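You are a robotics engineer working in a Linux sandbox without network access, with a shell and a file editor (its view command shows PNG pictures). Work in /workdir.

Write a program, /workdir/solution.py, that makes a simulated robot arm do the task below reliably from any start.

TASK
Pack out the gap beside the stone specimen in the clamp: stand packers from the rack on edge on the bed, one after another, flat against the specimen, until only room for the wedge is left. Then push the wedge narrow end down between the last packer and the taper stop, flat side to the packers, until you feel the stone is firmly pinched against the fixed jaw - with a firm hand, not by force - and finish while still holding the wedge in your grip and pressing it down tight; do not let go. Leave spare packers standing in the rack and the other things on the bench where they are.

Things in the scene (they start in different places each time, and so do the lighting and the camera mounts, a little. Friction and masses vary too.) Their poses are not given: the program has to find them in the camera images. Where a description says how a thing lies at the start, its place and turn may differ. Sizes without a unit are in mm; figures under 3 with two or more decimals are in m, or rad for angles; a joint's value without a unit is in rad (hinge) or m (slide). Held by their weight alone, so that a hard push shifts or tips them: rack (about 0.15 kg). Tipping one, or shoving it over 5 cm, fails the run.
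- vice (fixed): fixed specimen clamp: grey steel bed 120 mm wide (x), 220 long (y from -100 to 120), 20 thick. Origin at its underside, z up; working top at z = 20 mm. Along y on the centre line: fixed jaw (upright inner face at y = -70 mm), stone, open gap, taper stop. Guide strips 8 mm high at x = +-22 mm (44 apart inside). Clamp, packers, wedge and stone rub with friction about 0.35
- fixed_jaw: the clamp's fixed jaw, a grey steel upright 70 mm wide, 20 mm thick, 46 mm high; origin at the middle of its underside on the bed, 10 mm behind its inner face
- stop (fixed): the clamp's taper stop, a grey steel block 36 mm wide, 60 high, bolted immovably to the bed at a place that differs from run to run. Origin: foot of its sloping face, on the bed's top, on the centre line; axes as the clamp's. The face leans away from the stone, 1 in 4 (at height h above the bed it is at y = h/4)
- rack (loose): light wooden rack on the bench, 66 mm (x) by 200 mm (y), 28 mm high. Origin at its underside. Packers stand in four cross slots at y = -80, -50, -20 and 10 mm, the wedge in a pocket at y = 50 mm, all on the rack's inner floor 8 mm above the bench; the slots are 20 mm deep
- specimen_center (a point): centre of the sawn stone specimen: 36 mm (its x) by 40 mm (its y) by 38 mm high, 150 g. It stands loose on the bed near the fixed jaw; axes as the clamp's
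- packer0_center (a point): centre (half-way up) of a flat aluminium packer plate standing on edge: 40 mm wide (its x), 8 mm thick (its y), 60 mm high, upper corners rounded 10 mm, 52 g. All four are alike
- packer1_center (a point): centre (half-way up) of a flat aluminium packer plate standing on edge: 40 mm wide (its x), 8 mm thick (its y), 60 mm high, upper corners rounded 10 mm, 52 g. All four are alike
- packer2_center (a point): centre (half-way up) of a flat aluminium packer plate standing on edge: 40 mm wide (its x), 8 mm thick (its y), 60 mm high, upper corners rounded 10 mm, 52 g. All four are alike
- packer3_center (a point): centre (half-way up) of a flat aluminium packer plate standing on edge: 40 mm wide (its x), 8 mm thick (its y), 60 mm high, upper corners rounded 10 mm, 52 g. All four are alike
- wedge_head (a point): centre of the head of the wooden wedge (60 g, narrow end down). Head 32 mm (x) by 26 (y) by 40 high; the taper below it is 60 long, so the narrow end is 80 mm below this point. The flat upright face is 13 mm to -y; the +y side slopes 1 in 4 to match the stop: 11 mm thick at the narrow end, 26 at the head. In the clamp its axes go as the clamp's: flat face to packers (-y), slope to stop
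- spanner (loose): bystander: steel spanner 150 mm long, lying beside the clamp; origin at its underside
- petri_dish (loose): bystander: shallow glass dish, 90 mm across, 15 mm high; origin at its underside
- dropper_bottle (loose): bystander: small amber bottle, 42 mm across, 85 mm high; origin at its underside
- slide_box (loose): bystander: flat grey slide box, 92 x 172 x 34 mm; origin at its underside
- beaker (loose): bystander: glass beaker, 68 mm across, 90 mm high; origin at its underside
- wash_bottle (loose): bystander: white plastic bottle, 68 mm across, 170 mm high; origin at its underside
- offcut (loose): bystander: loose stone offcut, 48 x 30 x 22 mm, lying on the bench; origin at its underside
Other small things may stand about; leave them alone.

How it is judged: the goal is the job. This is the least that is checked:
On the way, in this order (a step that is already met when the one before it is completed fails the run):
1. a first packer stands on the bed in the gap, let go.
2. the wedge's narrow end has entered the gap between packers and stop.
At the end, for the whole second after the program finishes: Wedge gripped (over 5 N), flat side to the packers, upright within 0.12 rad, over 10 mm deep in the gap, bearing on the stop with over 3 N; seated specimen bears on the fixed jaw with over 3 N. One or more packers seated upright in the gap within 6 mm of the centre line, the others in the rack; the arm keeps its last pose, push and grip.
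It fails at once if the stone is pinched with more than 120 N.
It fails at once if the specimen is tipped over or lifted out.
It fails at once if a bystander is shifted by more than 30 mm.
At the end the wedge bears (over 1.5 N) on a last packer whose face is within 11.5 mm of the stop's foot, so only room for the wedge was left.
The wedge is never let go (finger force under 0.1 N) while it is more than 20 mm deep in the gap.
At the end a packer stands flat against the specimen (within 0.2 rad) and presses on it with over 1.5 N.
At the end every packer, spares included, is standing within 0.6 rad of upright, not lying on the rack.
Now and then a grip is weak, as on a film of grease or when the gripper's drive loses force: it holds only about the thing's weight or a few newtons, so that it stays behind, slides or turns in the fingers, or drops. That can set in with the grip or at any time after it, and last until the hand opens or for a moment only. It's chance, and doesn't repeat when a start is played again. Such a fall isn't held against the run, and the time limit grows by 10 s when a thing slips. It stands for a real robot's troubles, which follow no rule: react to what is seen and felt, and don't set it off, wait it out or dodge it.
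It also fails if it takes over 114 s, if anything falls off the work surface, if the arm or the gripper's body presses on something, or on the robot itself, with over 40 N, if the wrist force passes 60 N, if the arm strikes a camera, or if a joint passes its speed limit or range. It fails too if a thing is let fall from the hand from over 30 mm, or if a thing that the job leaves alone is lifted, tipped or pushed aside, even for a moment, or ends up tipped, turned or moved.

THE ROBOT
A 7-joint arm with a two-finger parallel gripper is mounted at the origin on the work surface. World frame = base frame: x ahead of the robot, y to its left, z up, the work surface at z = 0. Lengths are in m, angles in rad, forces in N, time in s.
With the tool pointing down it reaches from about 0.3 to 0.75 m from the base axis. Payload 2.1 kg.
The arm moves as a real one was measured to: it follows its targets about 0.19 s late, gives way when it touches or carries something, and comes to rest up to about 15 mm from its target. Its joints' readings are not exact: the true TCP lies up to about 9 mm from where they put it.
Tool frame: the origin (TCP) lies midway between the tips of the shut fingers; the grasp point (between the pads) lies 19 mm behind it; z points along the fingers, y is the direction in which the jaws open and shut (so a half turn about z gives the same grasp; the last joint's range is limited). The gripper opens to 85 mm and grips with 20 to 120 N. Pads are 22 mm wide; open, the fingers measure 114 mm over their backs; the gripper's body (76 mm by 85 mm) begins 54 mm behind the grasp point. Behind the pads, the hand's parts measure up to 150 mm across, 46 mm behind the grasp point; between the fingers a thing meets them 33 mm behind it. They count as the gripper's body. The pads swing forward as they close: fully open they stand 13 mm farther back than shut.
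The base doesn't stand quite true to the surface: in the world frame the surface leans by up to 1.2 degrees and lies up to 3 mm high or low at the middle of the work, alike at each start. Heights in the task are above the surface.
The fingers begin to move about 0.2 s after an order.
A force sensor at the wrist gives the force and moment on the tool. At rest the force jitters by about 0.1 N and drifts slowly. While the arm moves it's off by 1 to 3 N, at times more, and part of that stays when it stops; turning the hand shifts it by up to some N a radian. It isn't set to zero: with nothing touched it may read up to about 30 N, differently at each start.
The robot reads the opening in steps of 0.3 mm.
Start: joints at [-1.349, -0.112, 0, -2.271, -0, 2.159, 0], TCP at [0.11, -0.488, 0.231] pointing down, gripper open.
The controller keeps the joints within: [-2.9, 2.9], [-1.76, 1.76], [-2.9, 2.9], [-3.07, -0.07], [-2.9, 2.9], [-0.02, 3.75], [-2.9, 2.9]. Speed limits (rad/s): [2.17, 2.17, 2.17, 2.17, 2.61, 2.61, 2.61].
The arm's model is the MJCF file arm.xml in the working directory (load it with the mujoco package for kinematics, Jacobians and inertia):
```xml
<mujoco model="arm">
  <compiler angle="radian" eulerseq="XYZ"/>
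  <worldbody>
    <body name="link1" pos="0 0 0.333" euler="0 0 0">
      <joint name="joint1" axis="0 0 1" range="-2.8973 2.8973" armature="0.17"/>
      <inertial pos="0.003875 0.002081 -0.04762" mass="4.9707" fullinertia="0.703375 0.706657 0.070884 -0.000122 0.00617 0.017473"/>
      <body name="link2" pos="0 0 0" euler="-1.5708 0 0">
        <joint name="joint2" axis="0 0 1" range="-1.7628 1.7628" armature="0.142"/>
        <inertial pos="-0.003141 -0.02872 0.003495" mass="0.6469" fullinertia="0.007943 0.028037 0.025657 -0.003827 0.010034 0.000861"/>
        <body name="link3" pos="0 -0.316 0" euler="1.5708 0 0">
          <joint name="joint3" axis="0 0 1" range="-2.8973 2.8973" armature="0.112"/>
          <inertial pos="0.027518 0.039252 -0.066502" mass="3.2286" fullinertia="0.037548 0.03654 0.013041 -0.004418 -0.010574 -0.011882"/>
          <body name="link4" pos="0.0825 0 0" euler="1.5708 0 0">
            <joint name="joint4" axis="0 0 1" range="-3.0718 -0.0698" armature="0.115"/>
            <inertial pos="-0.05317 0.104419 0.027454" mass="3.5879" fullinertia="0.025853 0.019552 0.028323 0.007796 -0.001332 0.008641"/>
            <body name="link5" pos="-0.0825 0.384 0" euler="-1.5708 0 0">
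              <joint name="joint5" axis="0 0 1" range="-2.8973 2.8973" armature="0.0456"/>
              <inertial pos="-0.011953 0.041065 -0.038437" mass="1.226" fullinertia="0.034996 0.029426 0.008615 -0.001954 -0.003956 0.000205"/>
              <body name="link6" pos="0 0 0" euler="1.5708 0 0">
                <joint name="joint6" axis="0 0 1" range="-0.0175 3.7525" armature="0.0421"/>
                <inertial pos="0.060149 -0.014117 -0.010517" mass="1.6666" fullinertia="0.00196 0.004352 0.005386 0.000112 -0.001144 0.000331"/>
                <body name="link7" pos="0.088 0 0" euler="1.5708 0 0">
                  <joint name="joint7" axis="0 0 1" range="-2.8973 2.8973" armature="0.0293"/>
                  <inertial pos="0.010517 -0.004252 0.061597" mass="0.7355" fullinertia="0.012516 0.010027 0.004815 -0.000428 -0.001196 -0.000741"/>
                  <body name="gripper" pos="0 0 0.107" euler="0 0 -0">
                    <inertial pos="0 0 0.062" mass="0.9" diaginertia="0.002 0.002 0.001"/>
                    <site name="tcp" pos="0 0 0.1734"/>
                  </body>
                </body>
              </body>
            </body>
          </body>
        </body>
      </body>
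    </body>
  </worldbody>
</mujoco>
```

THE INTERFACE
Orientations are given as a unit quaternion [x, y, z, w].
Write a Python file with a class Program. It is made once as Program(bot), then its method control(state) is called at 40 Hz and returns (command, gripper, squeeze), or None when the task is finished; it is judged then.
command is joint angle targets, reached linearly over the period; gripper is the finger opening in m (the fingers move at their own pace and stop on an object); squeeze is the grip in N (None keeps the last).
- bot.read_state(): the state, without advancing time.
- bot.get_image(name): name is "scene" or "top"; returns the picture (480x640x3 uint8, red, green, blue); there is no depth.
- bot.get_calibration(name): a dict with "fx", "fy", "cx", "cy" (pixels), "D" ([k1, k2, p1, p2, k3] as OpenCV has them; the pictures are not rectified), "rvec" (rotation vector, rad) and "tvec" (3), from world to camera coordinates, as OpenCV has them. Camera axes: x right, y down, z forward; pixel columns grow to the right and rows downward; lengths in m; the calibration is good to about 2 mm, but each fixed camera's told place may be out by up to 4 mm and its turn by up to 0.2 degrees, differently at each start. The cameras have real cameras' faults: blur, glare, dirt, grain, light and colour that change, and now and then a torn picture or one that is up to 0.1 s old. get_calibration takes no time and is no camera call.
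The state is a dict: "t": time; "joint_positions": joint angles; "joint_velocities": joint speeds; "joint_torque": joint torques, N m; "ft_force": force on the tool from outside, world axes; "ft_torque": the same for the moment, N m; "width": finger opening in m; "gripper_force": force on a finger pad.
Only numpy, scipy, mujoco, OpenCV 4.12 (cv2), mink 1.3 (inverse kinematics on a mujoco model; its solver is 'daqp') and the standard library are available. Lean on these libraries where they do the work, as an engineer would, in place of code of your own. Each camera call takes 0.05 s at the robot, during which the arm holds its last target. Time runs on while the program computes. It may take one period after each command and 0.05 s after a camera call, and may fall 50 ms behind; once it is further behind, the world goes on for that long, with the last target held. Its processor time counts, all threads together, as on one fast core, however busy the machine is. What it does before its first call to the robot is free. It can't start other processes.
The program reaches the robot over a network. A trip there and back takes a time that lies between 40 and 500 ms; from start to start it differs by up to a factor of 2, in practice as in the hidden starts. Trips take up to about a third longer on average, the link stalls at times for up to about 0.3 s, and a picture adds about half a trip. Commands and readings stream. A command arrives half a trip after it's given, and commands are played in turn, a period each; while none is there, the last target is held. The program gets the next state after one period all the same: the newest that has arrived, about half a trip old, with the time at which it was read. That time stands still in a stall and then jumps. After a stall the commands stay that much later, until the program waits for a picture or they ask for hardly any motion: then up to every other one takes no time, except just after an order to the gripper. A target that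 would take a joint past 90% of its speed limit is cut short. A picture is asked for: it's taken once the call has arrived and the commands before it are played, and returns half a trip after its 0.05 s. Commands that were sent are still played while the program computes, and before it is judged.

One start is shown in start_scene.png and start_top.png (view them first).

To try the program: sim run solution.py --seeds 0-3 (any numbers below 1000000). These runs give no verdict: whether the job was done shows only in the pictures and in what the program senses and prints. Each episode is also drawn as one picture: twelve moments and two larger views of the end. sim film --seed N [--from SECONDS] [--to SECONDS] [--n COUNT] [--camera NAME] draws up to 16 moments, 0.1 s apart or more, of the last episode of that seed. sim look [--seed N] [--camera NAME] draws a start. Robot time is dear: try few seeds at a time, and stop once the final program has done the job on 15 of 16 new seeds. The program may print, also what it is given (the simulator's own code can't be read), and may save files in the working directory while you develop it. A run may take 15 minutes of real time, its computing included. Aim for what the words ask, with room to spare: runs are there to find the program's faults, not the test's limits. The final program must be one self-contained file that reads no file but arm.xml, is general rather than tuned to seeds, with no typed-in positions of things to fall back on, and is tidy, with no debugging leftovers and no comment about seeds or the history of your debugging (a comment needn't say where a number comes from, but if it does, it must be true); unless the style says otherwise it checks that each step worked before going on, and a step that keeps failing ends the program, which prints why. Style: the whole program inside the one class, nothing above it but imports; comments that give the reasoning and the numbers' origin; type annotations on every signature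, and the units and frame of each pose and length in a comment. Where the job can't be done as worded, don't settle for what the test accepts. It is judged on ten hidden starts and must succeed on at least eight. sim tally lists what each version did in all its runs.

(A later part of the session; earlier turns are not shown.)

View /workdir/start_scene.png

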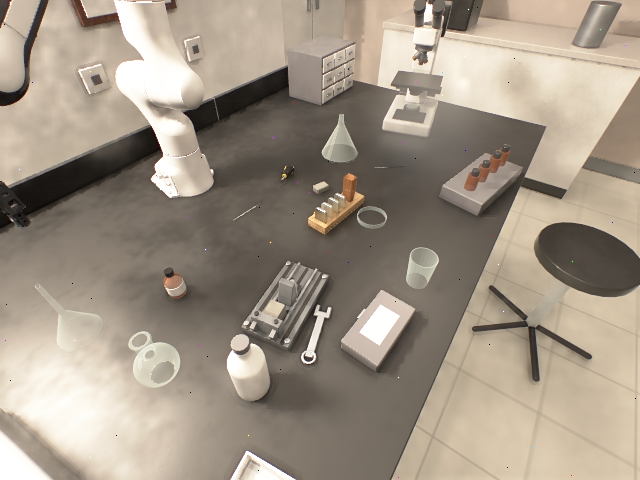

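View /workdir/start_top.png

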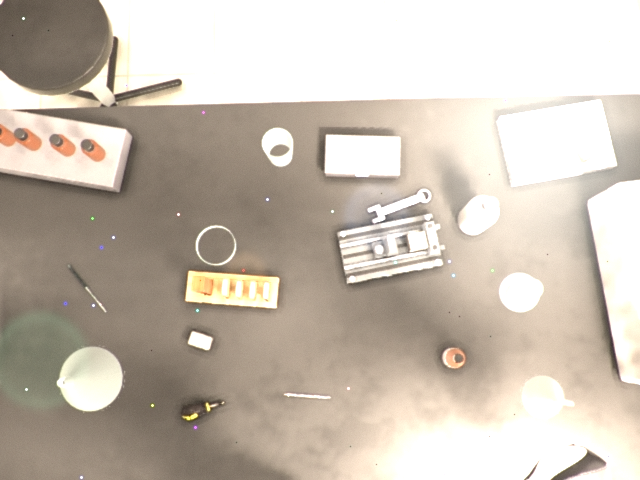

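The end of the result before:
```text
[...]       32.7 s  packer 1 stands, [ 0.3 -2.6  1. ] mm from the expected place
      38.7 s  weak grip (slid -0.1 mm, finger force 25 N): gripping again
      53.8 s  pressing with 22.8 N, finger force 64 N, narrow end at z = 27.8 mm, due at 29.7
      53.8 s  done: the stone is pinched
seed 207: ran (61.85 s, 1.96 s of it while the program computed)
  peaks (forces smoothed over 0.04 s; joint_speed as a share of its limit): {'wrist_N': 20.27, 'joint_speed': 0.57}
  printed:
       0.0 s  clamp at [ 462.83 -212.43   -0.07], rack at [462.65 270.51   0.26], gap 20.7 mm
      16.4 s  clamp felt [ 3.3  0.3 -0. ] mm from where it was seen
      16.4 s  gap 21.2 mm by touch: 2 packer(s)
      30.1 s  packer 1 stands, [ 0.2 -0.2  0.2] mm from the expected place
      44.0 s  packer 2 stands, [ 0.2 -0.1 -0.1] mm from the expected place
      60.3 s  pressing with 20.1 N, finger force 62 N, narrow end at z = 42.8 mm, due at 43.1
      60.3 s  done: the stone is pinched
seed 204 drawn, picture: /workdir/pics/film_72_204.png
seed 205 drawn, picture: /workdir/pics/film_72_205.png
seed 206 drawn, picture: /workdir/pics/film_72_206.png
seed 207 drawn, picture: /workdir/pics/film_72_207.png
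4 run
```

```bash
cd /workdir && cat > dev/ends.py <<'E'
import sys,cv2,numpy as np
rows=[]
for f in sys.argv[1:]:
    im=cv2.imread(f)
    rows.append(np.hstack([cv2.resize(im[:225,:300],(600,450)),im[675:1125]]))
cv2.imwrite('/tmp/e.png',np.vstack(rows))
E
python dev/ends.py pics/film_72_20[4-7].png
```

View /tmp/e.png

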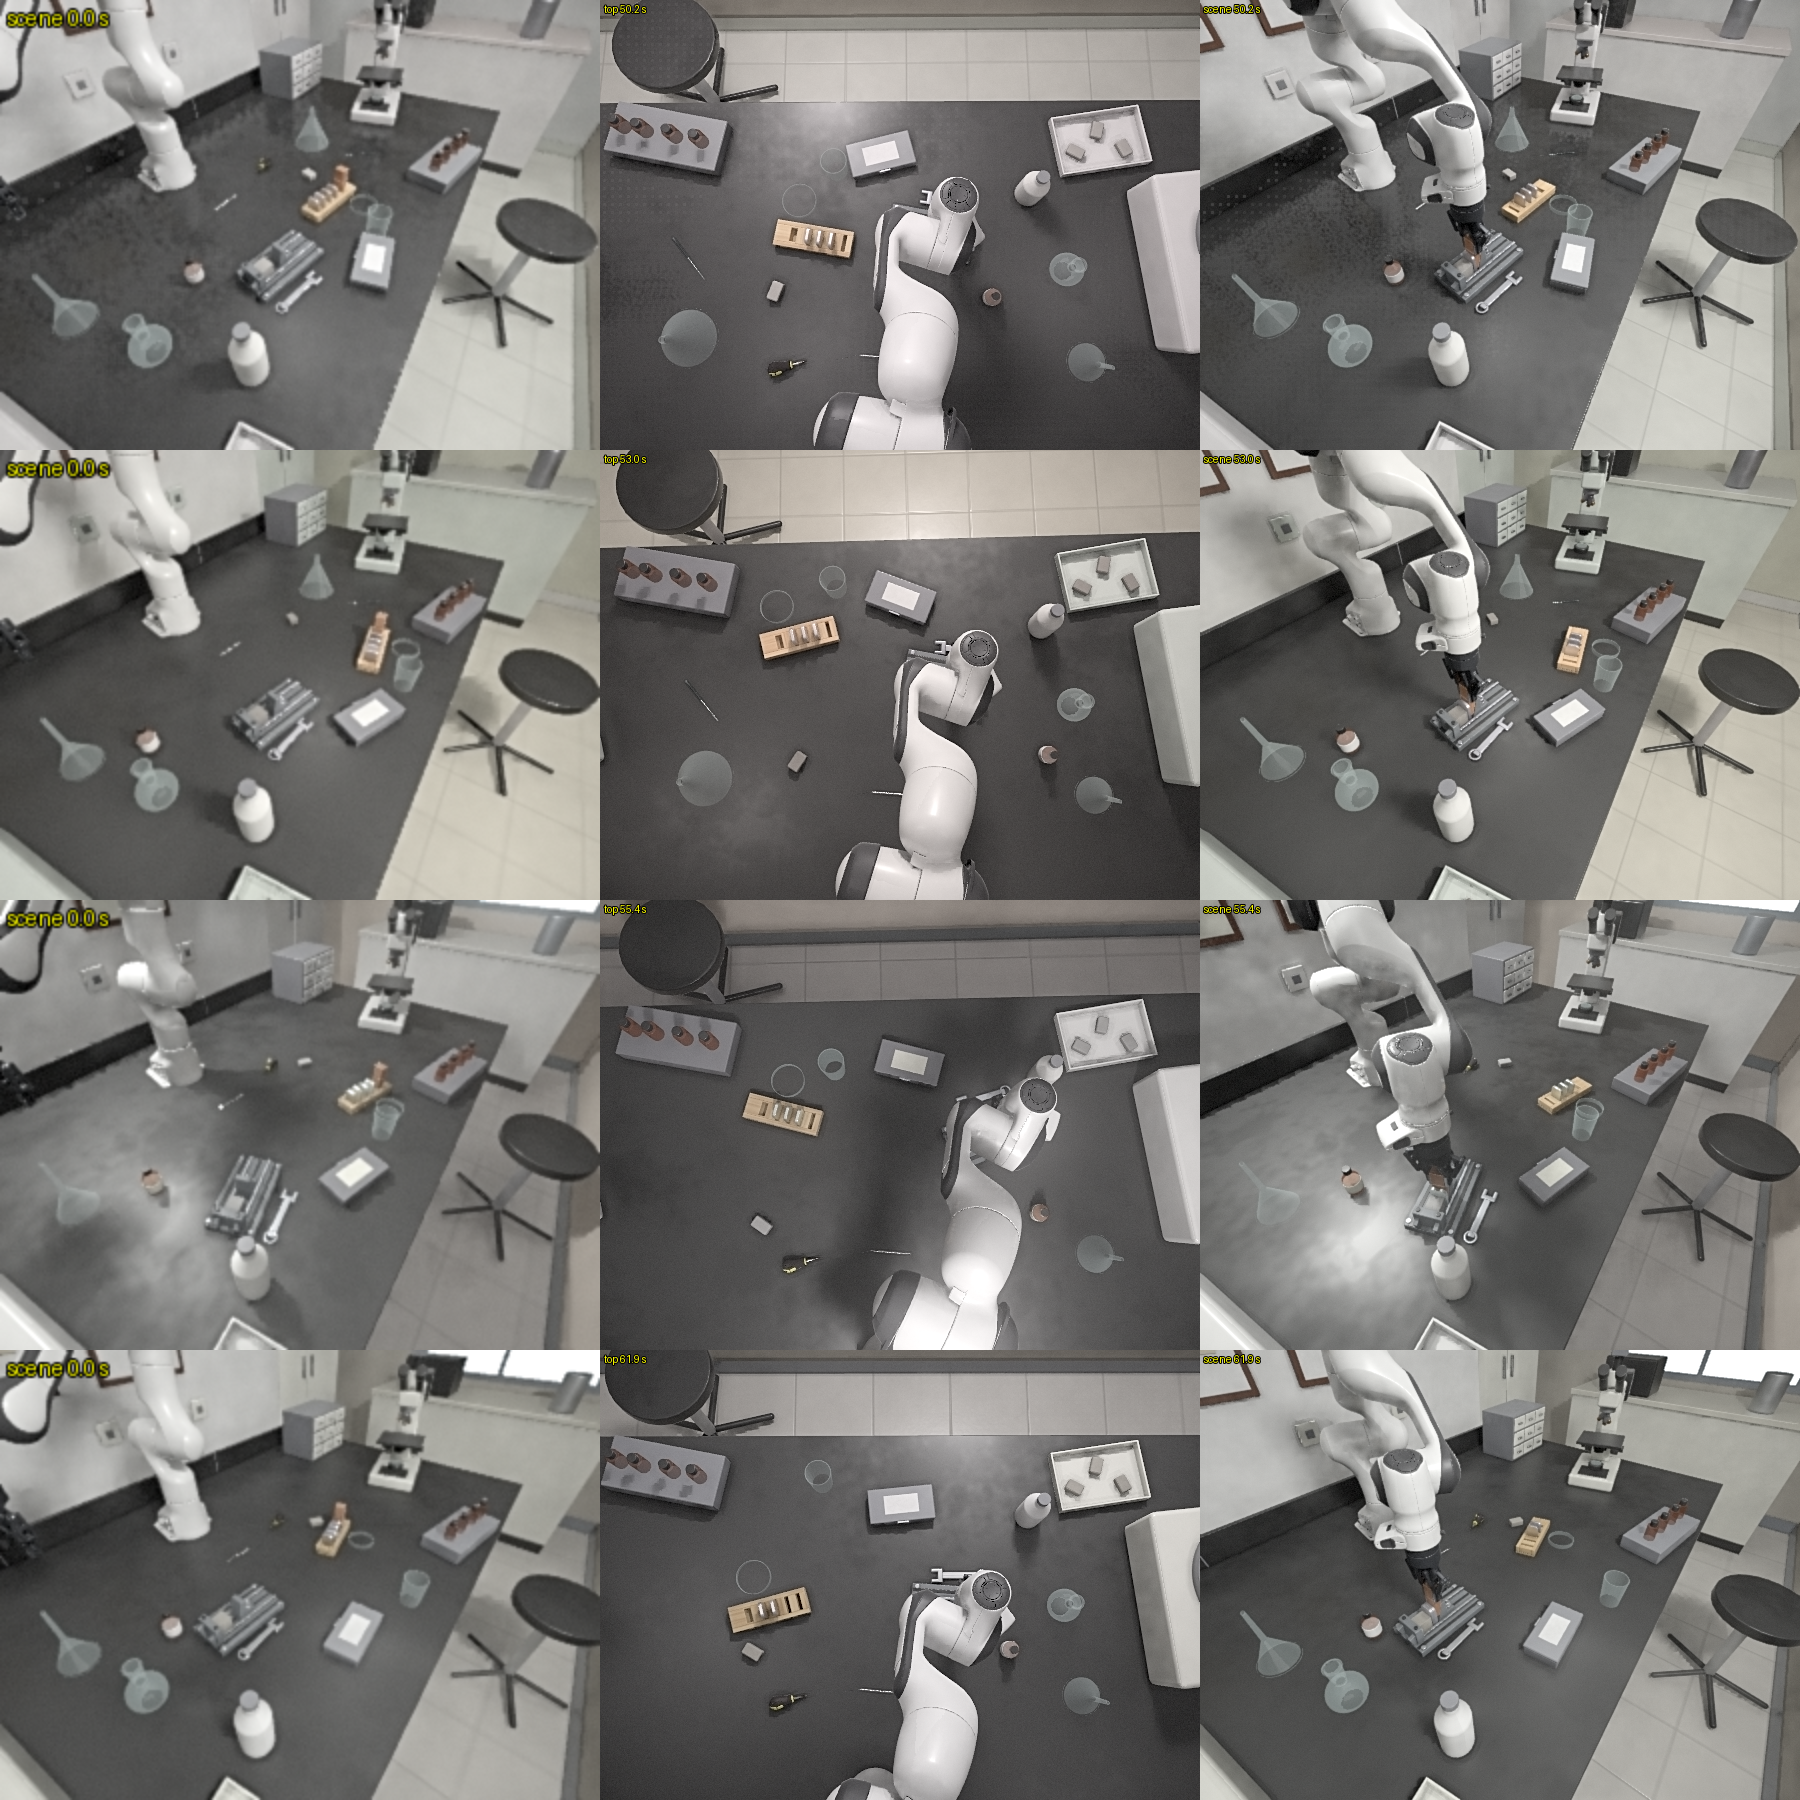

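```bash
cd /workdir && sim run solution.py --seeds 208-211 2>&1 | tail -80; python dev/ends.py pics/film_*_20[89].png pics/film_*_21[01].png
```

View /tmp/e.png

```text
seed 208: ran (51.65 s, 1.99 s of it while the program computed)
  peaks (forces smoothed over 0.04 s; joint_speed as a share of its limit): {'wrist_N': 21.45, 'joint_speed': 0.63}
  printed:
       0.0 s  clamp at [ 398.88 -140.79   -0.15], rack at [516.36 299.68  -0.09], gap 15.6 mm
      17.8 s  clamp felt [ 0.3  1.9 -0.1] mm from where it was seen
      17.8 s  gap 15.2 mm by touch: 1 packer(s)
      32.2 s  packer 1 stands, [ 0.6  0.  -0.2] mm from the expected place
      50.1 s  pressing with 20.9 N, finger force 62 N, narrow end at z = 35.6 mm, due at 35.1
      50.1 s  done: the stone is pinched
seed 209: ran (76.68 s, 2.26 s of it while the program computed)
  peaks (forces smoothed over 0.04 s; joint_speed as a share of its limit): {'wrist_N': 21.45, 'joint_speed': 0.76}
  printed:
       0.0 s  clamp at [545.68 -31.46  -0.34], rack at [513.55 318.12  -0.11], gap 27.1 mm
      18.7 s  clamp felt [0.1 4.7 0.1] mm from where it was seen
      18.7 s  gap 27.8 mm by touch: 3 packer(s)
      32.3 s  packer 1 stands, [ 0.6 -0.3 -0. ] mm from the expected place
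      45.8 s  packer 2 stands, [ 0.6  0.2 -0.1] mm from the expected place
      59.3 s  packer 3 stands, [ 0.5  0.3 -0.1] mm from the expected place
      75.2 s  pressing with 22.0 N, finger force 62 N, narrow end at z = 48.2 mm, due at 48.9
      75.2 s  done: the stone is pinched
seed 210: ran (65.23 s, 2.18 s of it while the program computed)
  peaks (forces smoothed over 0.04 s; joint_speed as a share of its limit): {'wrist_N': 21.49, 'joint_speed': 0.55}
  printed:
       0.0 s  clamp at [ 641.19 -181.7     0.08], rack at [612.71 197.87   0.22], gap 24.4 mm
      19.2 s  clamp felt [1.  6.8 0.4] mm from where it was seen
      19.2 s  gap 24.4 mm by touch: 2 packer(s)
      32.9 s  packer 1 stands, [-0.  -0.8  0.9] mm from the expected place
      46.5 s  packer 2 stands, [ 0.1 -0.2  0.2] mm from the expected place
      63.6 s  pressing with 20.8 N, finger force 62 N, narrow end at z = 30.6 mm, due at 30.4
      63.6 s  done: the stone is pinched
seed 211: ran (76.93 s, 2.1 s of it while the program computed)
  peaks (forces smoothed over 0.04 s; joint_speed as a share of its limit): {'wrist_N': 22.58, 'joint_speed': 0.51}
  printed:
       0.0 s  clamp at [ 523.48 -195.28    0.1 ], rack at [546.42 226.11   0.1 ], gap 32.8 mm
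      18.3 s  clamp felt [5.4 2.4 0.1] mm from where it was seen
      18.3 s  gap 33.2 mm by touch: 3 packer(s)
      31.4 s  packer 1 stands, [ 0.1 -2.4  0.7] mm from the expected place
      44.9 s  packer 2 stands, [-0.3 -0.1  0.2] mm from the expected place
      58.0 s  packer 3 stands, [-0.1 -0.1  0.5] mm from the expected place
      75.3 s  pressing with 20.7 N, finger force 62 N, narrow end at z = 27.7 mm, due at 27.1
      75.3 s  done: the stone is pinched
seed 208 drawn, picture: /workdir/pics/film_76_208.png
seed 209 drawn, picture: /workdir/pics/film_76_209.png
seed 210 drawn, picture: /workdir/pics/film_76_210.png
seed 211 drawn, picture: /workdir/pics/film_76_211.png
4 run
```

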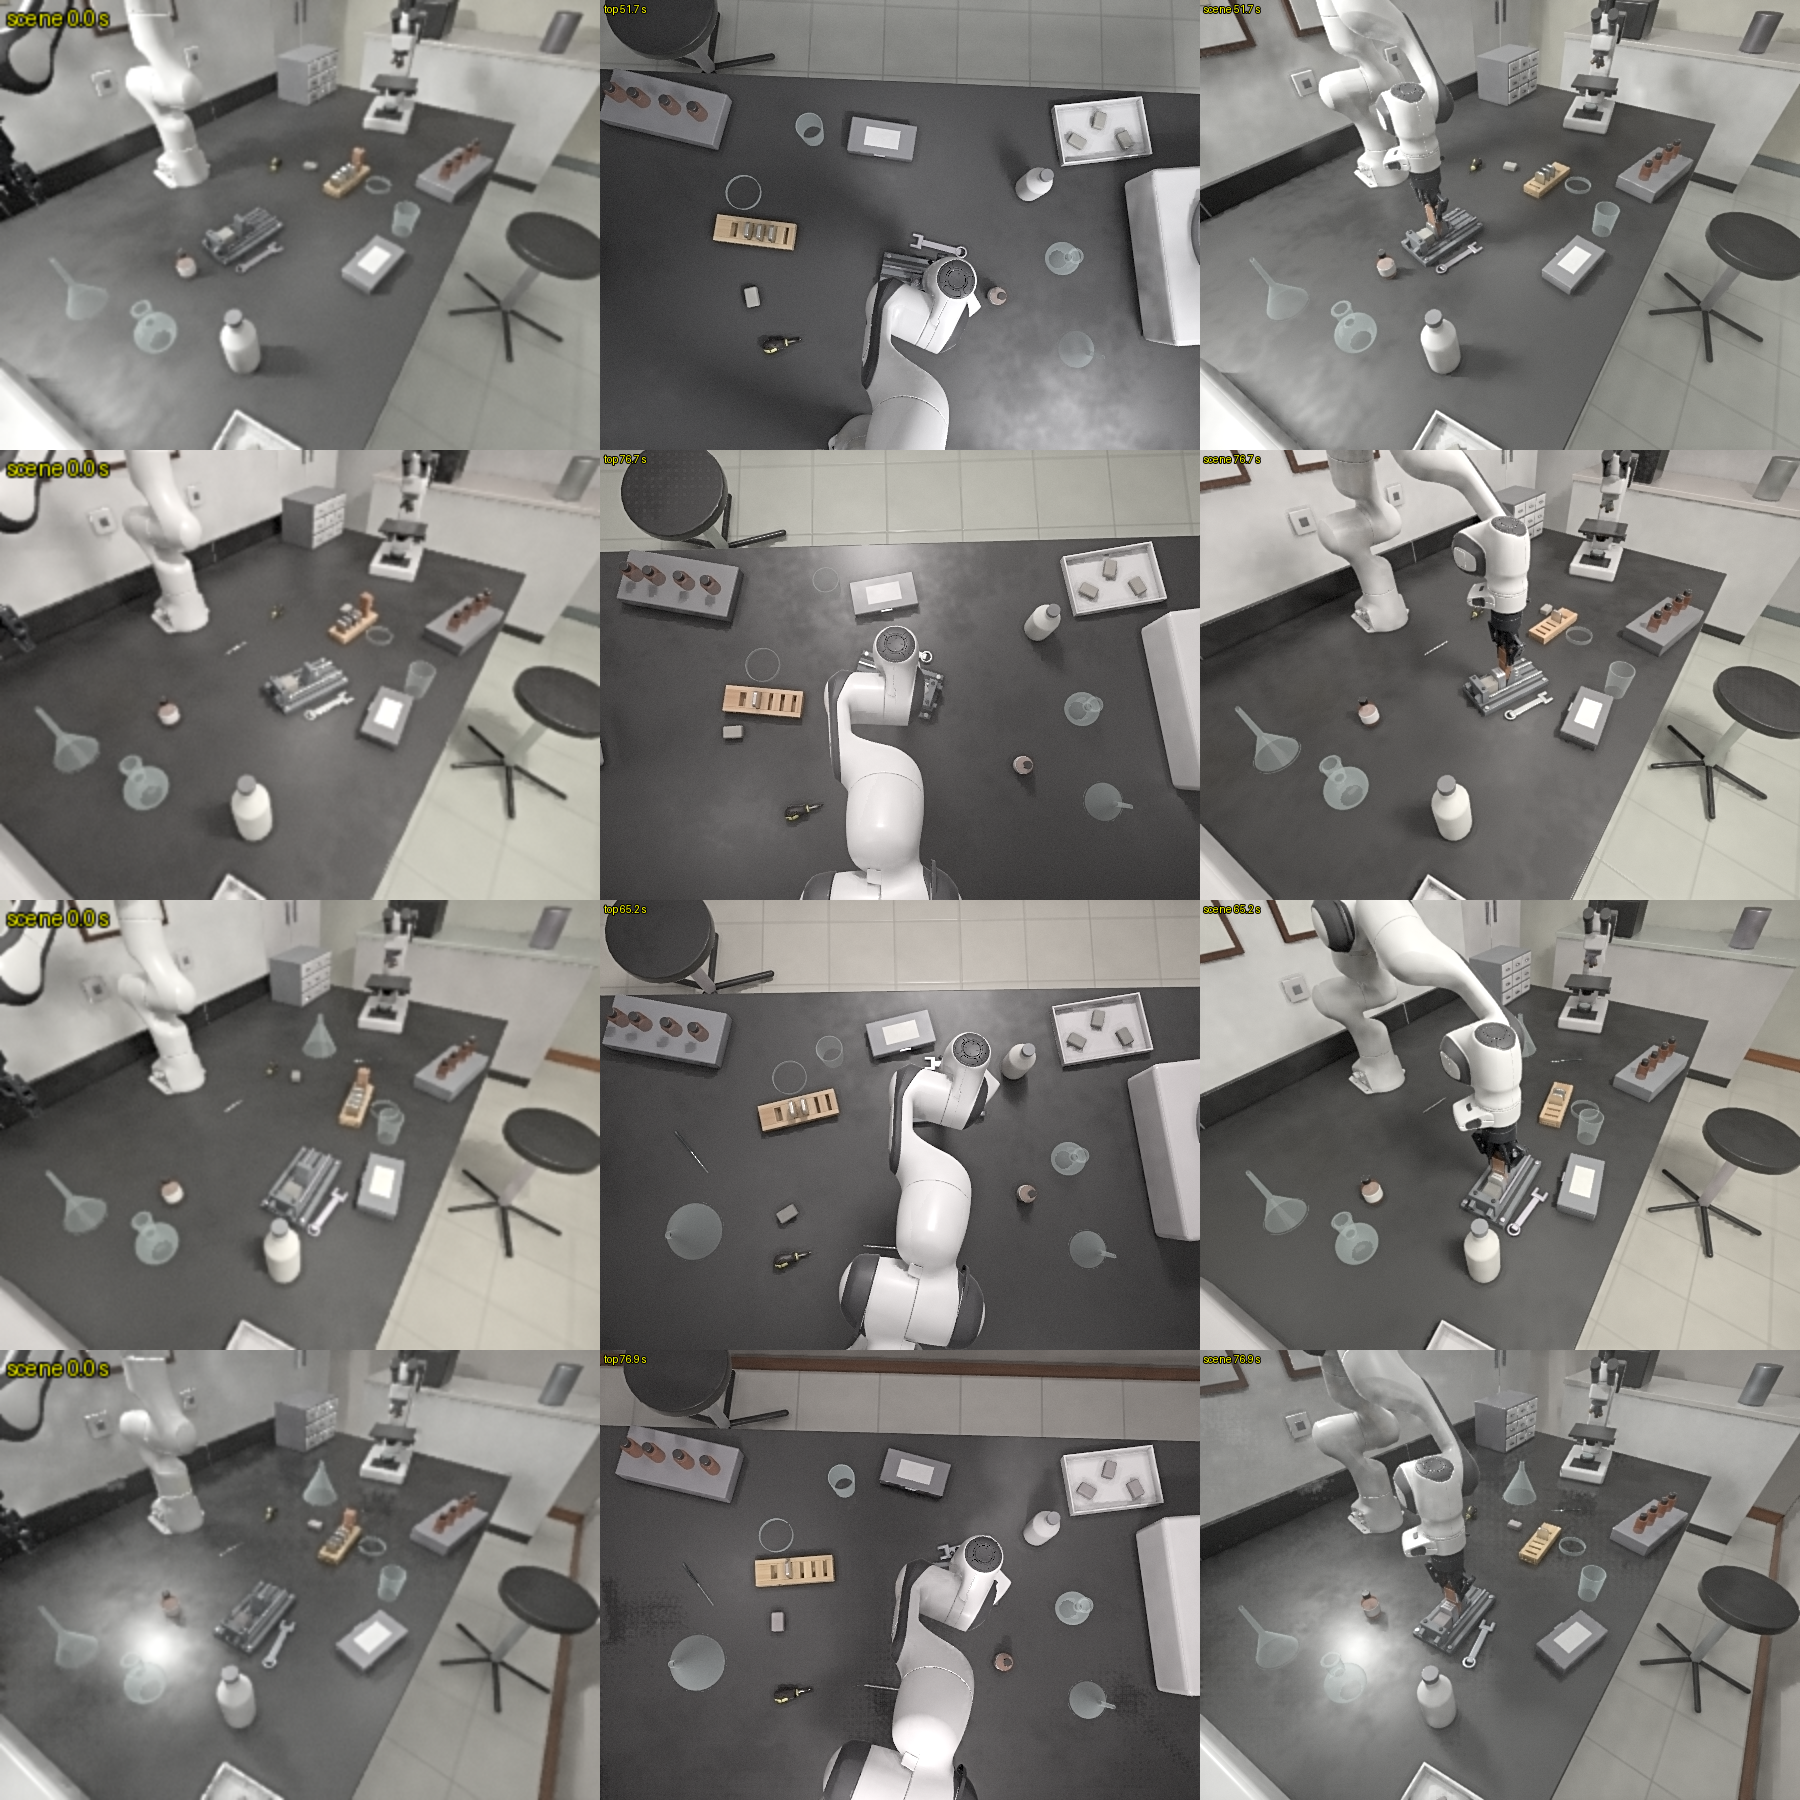

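```bash
cd /workdir && sim run solution.py --seeds 212-215 2>&1 | tail -80; python dev/ends.py pics/film_*_21[2-5].png
```

View /tmp/e.png

```text
seed 212: ran (49.8 s, 1.78 s of it while the program computed)
  peaks (forces smoothed over 0.04 s; joint_speed as a share of its limit): {'wrist_N': 23.73, 'joint_speed': 0.5}
  printed:
       0.0 s  clamp at [ 490.54 -270.39    0.2 ], rack at [591.83 237.19   0.03], gap 16.3 mm
      17.1 s  clamp felt [-1.5  1.   0.2] mm from where it was seen
      17.1 s  gap 15.7 mm by touch: 1 packer(s)
      30.9 s  packer 1 stands, [ 0.6 -0.3  0.8] mm from the expected place
      48.2 s  pressing with 24.3 N, finger force 62 N, narrow end at z = 32.2 mm, due at 33.1
      48.2 s  done: the stone is pinched
seed 213: ran (71.79 s, 2.13 s of it while the program computed)
  peaks (forces smoothed over 0.04 s; joint_speed as a share of its limit): {'wrist_N': 20.94, 'joint_speed': 0.55}
  printed:
       0.0 s  clamp at [ 493.46 -208.31   -0.07], rack at [534.76 177.5   -0.07], gap 29.0 mm
      16.8 s  clamp felt [ 2.5 -2.4  0. ] mm from where it was seen
      16.8 s  gap 29.8 mm by touch: 3 packer(s)
      29.4 s  packer 1 stands, [ 0.1 -1.1  0.6] mm from the expected place
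      42.1 s  packer 2 stands, [-0.  -0.2  0.1] mm from the expected place
      54.6 s  packer 3 stands, [ 0.  -0.3  0.2] mm from the expected place
      70.2 s  pressing with 20.8 N, finger force 62 N, narrow end at z = 41.1 mm, due at 40.7
      70.2 s  done: the stone is pinched
seed 214: ran (79.14 s, 2.5 s of it while the program computed)
  peaks (forces smoothed over 0.04 s; joint_speed as a share of its limit): {'wrist_N': 21.58, 'joint_speed': 0.47}
  printed:
       0.0 s  clamp at [ 519.3  -252.94    0.28], rack at [544.49 163.11   0.1 ], gap 28.7 mm
      19.5 s  clamp felt [2.  2.1 0.2] mm from where it was seen
      19.5 s  gap 29.5 mm by touch: 3 packer(s)
      33.4 s  packer 1 stands, [ 0.6 -0.6  0.6] mm from the expected place
      47.0 s  packer 2 stands, [ 0.5 -0.4  0.1] mm from the expected place
      60.7 s  packer 3 stands, [ 0.4 -0.6  0.1] mm from the expected place
      77.5 s  pressing with 22.3 N, finger force 62 N, narrow end at z = 41.4 mm, due at 41.8
      77.5 s  done: the stone is pinched
seed 215: ran (49.56 s, 1.81 s of it while the program computed)
  peaks (forces smoothed over 0.04 s; joint_speed as a share of its limit): {'wrist_N': 20.86, 'joint_speed': 0.53}
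  printed:
       0.0 s  clamp at [ 634.03 -108.74    0.25], rack at [529.2  221.73   0.08], gap 14.4 mm
      17.7 s  clamp felt [ 0.3 -1.6  0.3] mm from where it was seen
      17.7 s  gap 14.4 mm by touch: 1 packer(s)
      30.9 s  packer 1 stands, [ 0.  -0.7  0.3] mm from the expected place
      48.0 s  pressing with 20.7 N, finger force 62 N, narrow end at z = 38.0 mm, due at 38.6
      48.0 s  done: the stone is pinched
seed 212 drawn, picture: /workdir/pics/film_80_212.png
seed 213 drawn, picture: /workdir/pics/film_80_213.png
seed 214 drawn, picture: /workdir/pics/film_80_214.png
seed 215 drawn, picture: /workdir/pics/film_80_215.png
4 run
```

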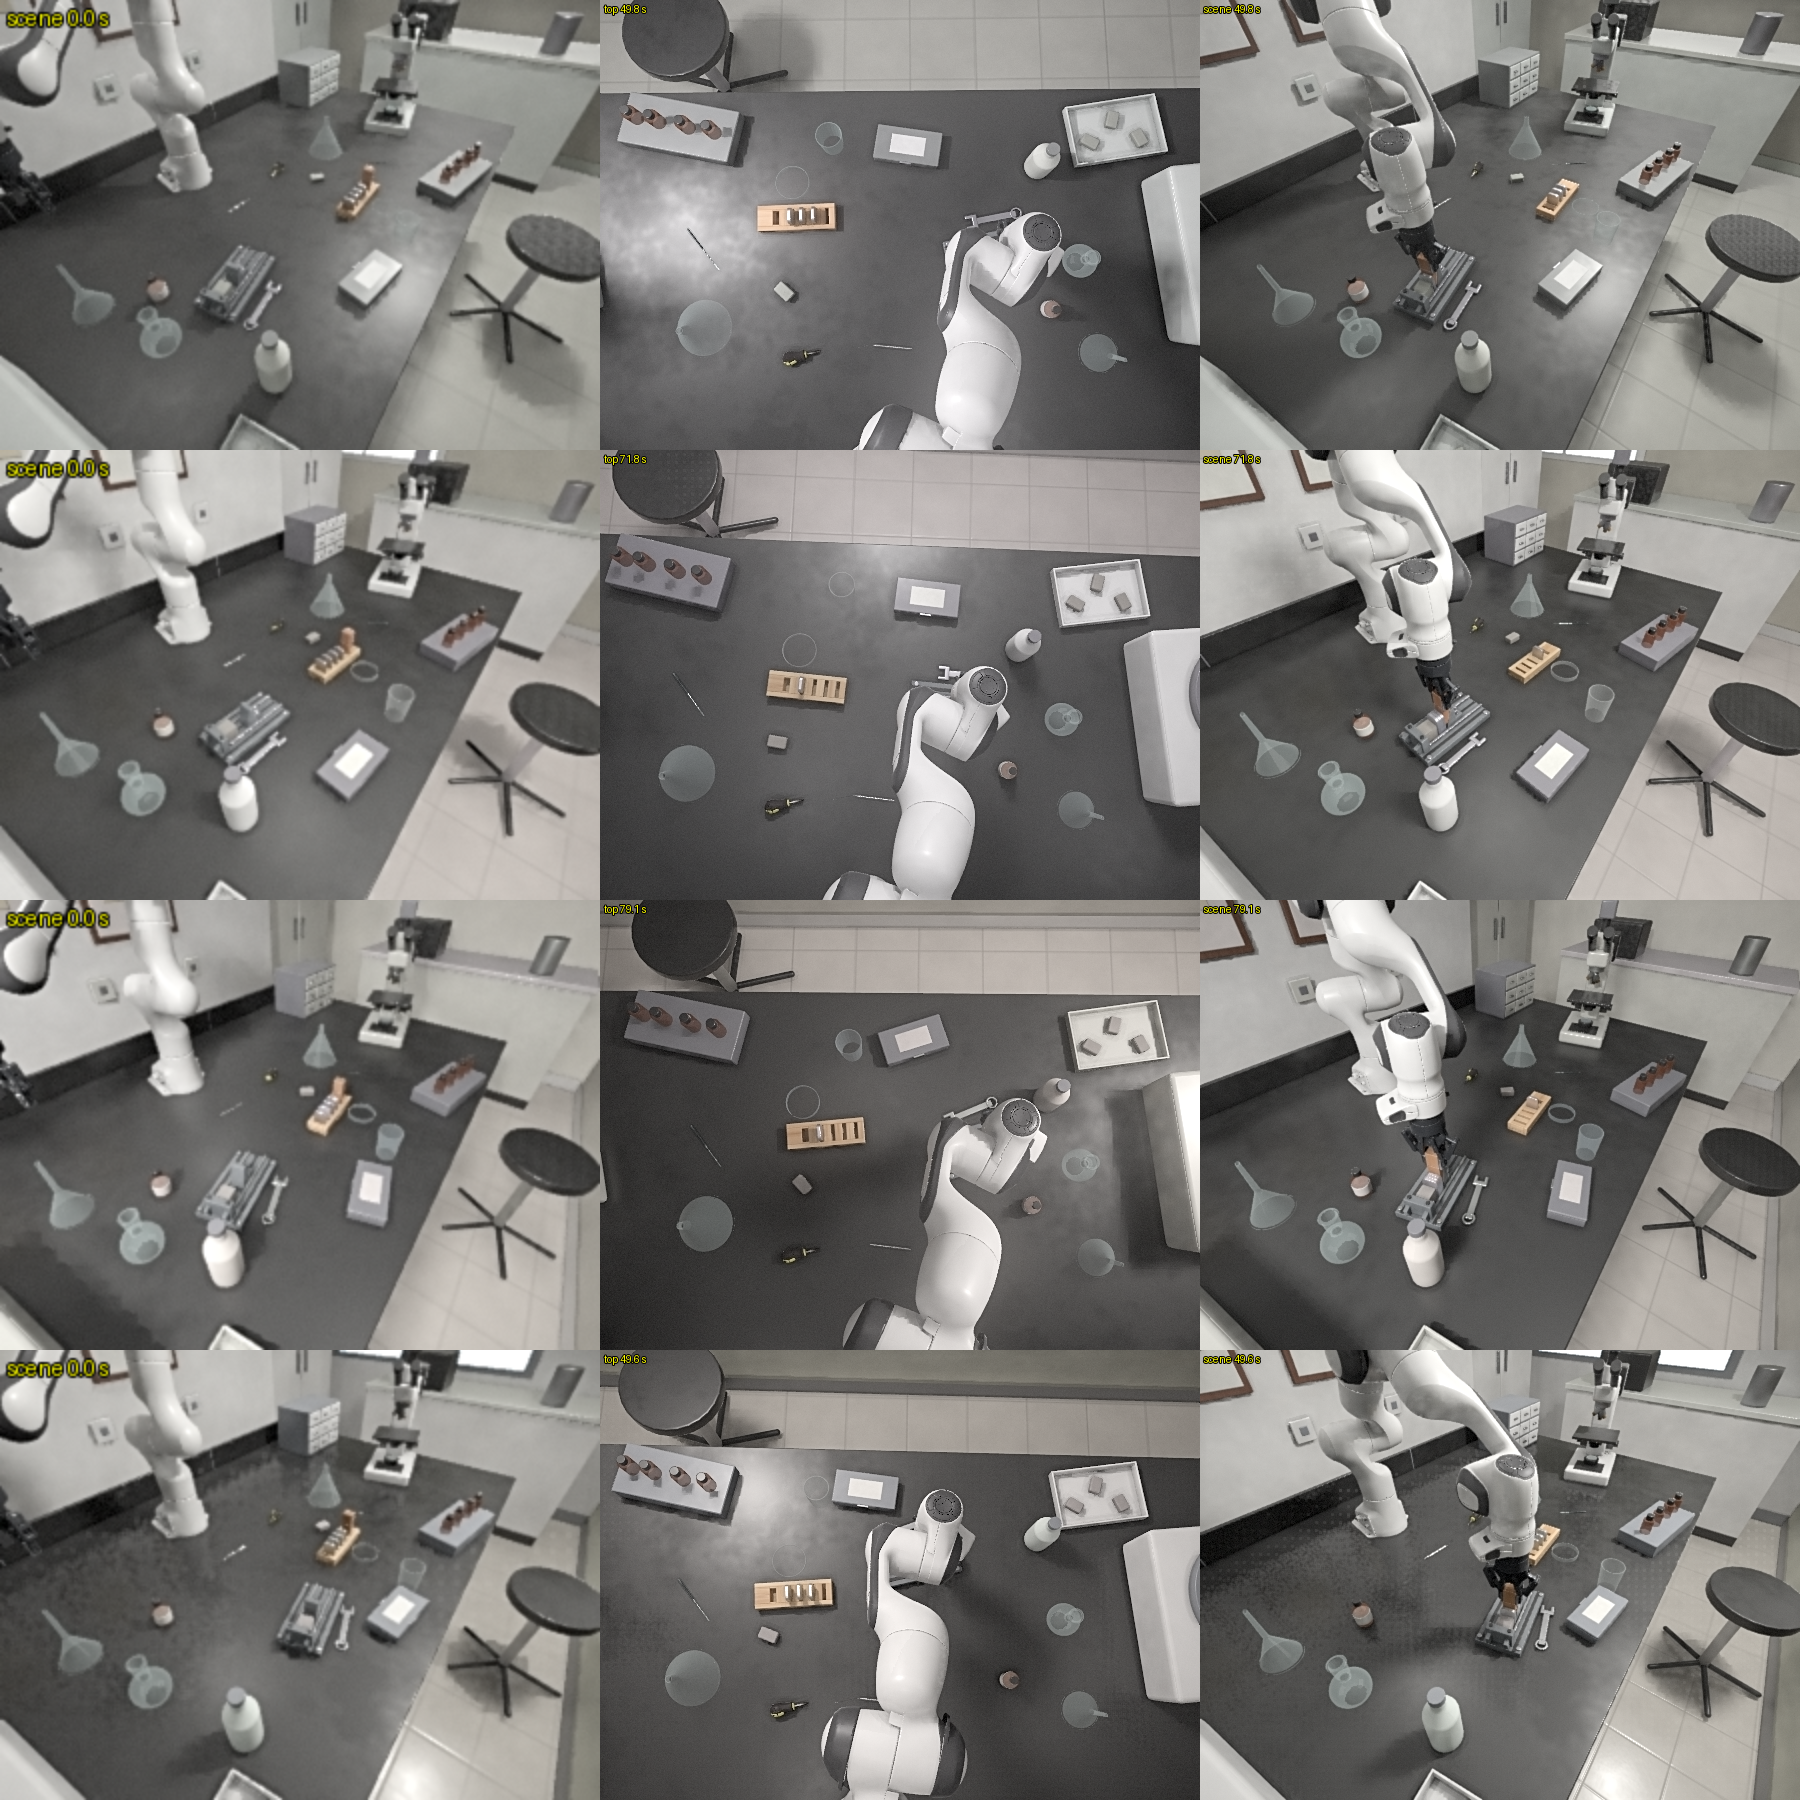

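```bash
cd /workdir && rm -f logged.py && sim tally | tail -40; grep -n -i -E "seed|debug|todo|pickle|open\(" solution.py; python - <<'E'
import ast
t=ast.parse(open('/workdir/solution.py').read())
print([type(n).__name__ for n in t.body])
for n in ast.walk(t):
    if isinstance(n,ast.FunctionDef):
        if n.returns is None or any(a.annotation is None and a.arg!='self' for a in n.args.args): print('unannotated',n.name)
E
ls
```

```text
version 1, dev/capture.py: 12 runs, on seeds 0-11; peak wrist force 0 N, highest fall 0 mm, largest shift of a thing to be left alone 0 mm
version 2, dev/sysid.py: 2 runs, on seeds 0,5; peak wrist force 2 N, highest fall 0 mm, largest shift of a thing to be left alone 0 mm
version 3, logged.py: 1 runs, on seeds 0; peak wrist force 12 N, highest fall 0 mm, largest shift of a thing to be left alone 0 mm
version 4, logged.py: 4 runs, on seeds 0-3; peak wrist force 19 N, highest fall 0 mm, largest shift of a thing to be left alone 0 mm
version 5, logged.py: 4 runs, on seeds 0-3; peak wrist force 17 N, highest fall 0 mm, largest shift of a thing to be left alone 0 mm
version 6, logged.py: 8 runs, on seeds 4-11; peak wrist force 24 N, highest fall 0 mm, largest shift of a thing to be left alone 0 mm
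version 7, dev/capture.py: 24 runs, on seeds 100-123; peak wrist force 0 N, highest fall 0 mm, largest shift of a thing to be left alone 0 mm
version 8, logged.py: 4 runs, on seeds 102,110,118-119; peak wrist force 21 N, highest fall 0 mm, largest shift of a thing to be left alone 0 mm
version 9, logged.py: 4 runs, on seeds 102,110,118-119; peak wrist force 21 N, highest fall 1 mm, largest shift of a thing to be left alone 0 mm
version 10, probe.py: 1 runs, on seeds 102; peak wrist force 7 N, highest fall 0 mm, largest shift of a thing to be left alone 0 mm
version 11, solution.py as it stands: 16 runs, on seeds 200-215; peak wrist force 24 N, highest fall 0 mm, largest shift of a thing to be left alone 0 mm
['Import', 'ImportFrom', 'ImportFrom', 'Import', 'Import', 'Import', 'Import', 'ImportFrom', 'ClassDef']
arm.xml
dev
pics
solution.py
start_scene.png
start_top.png
```

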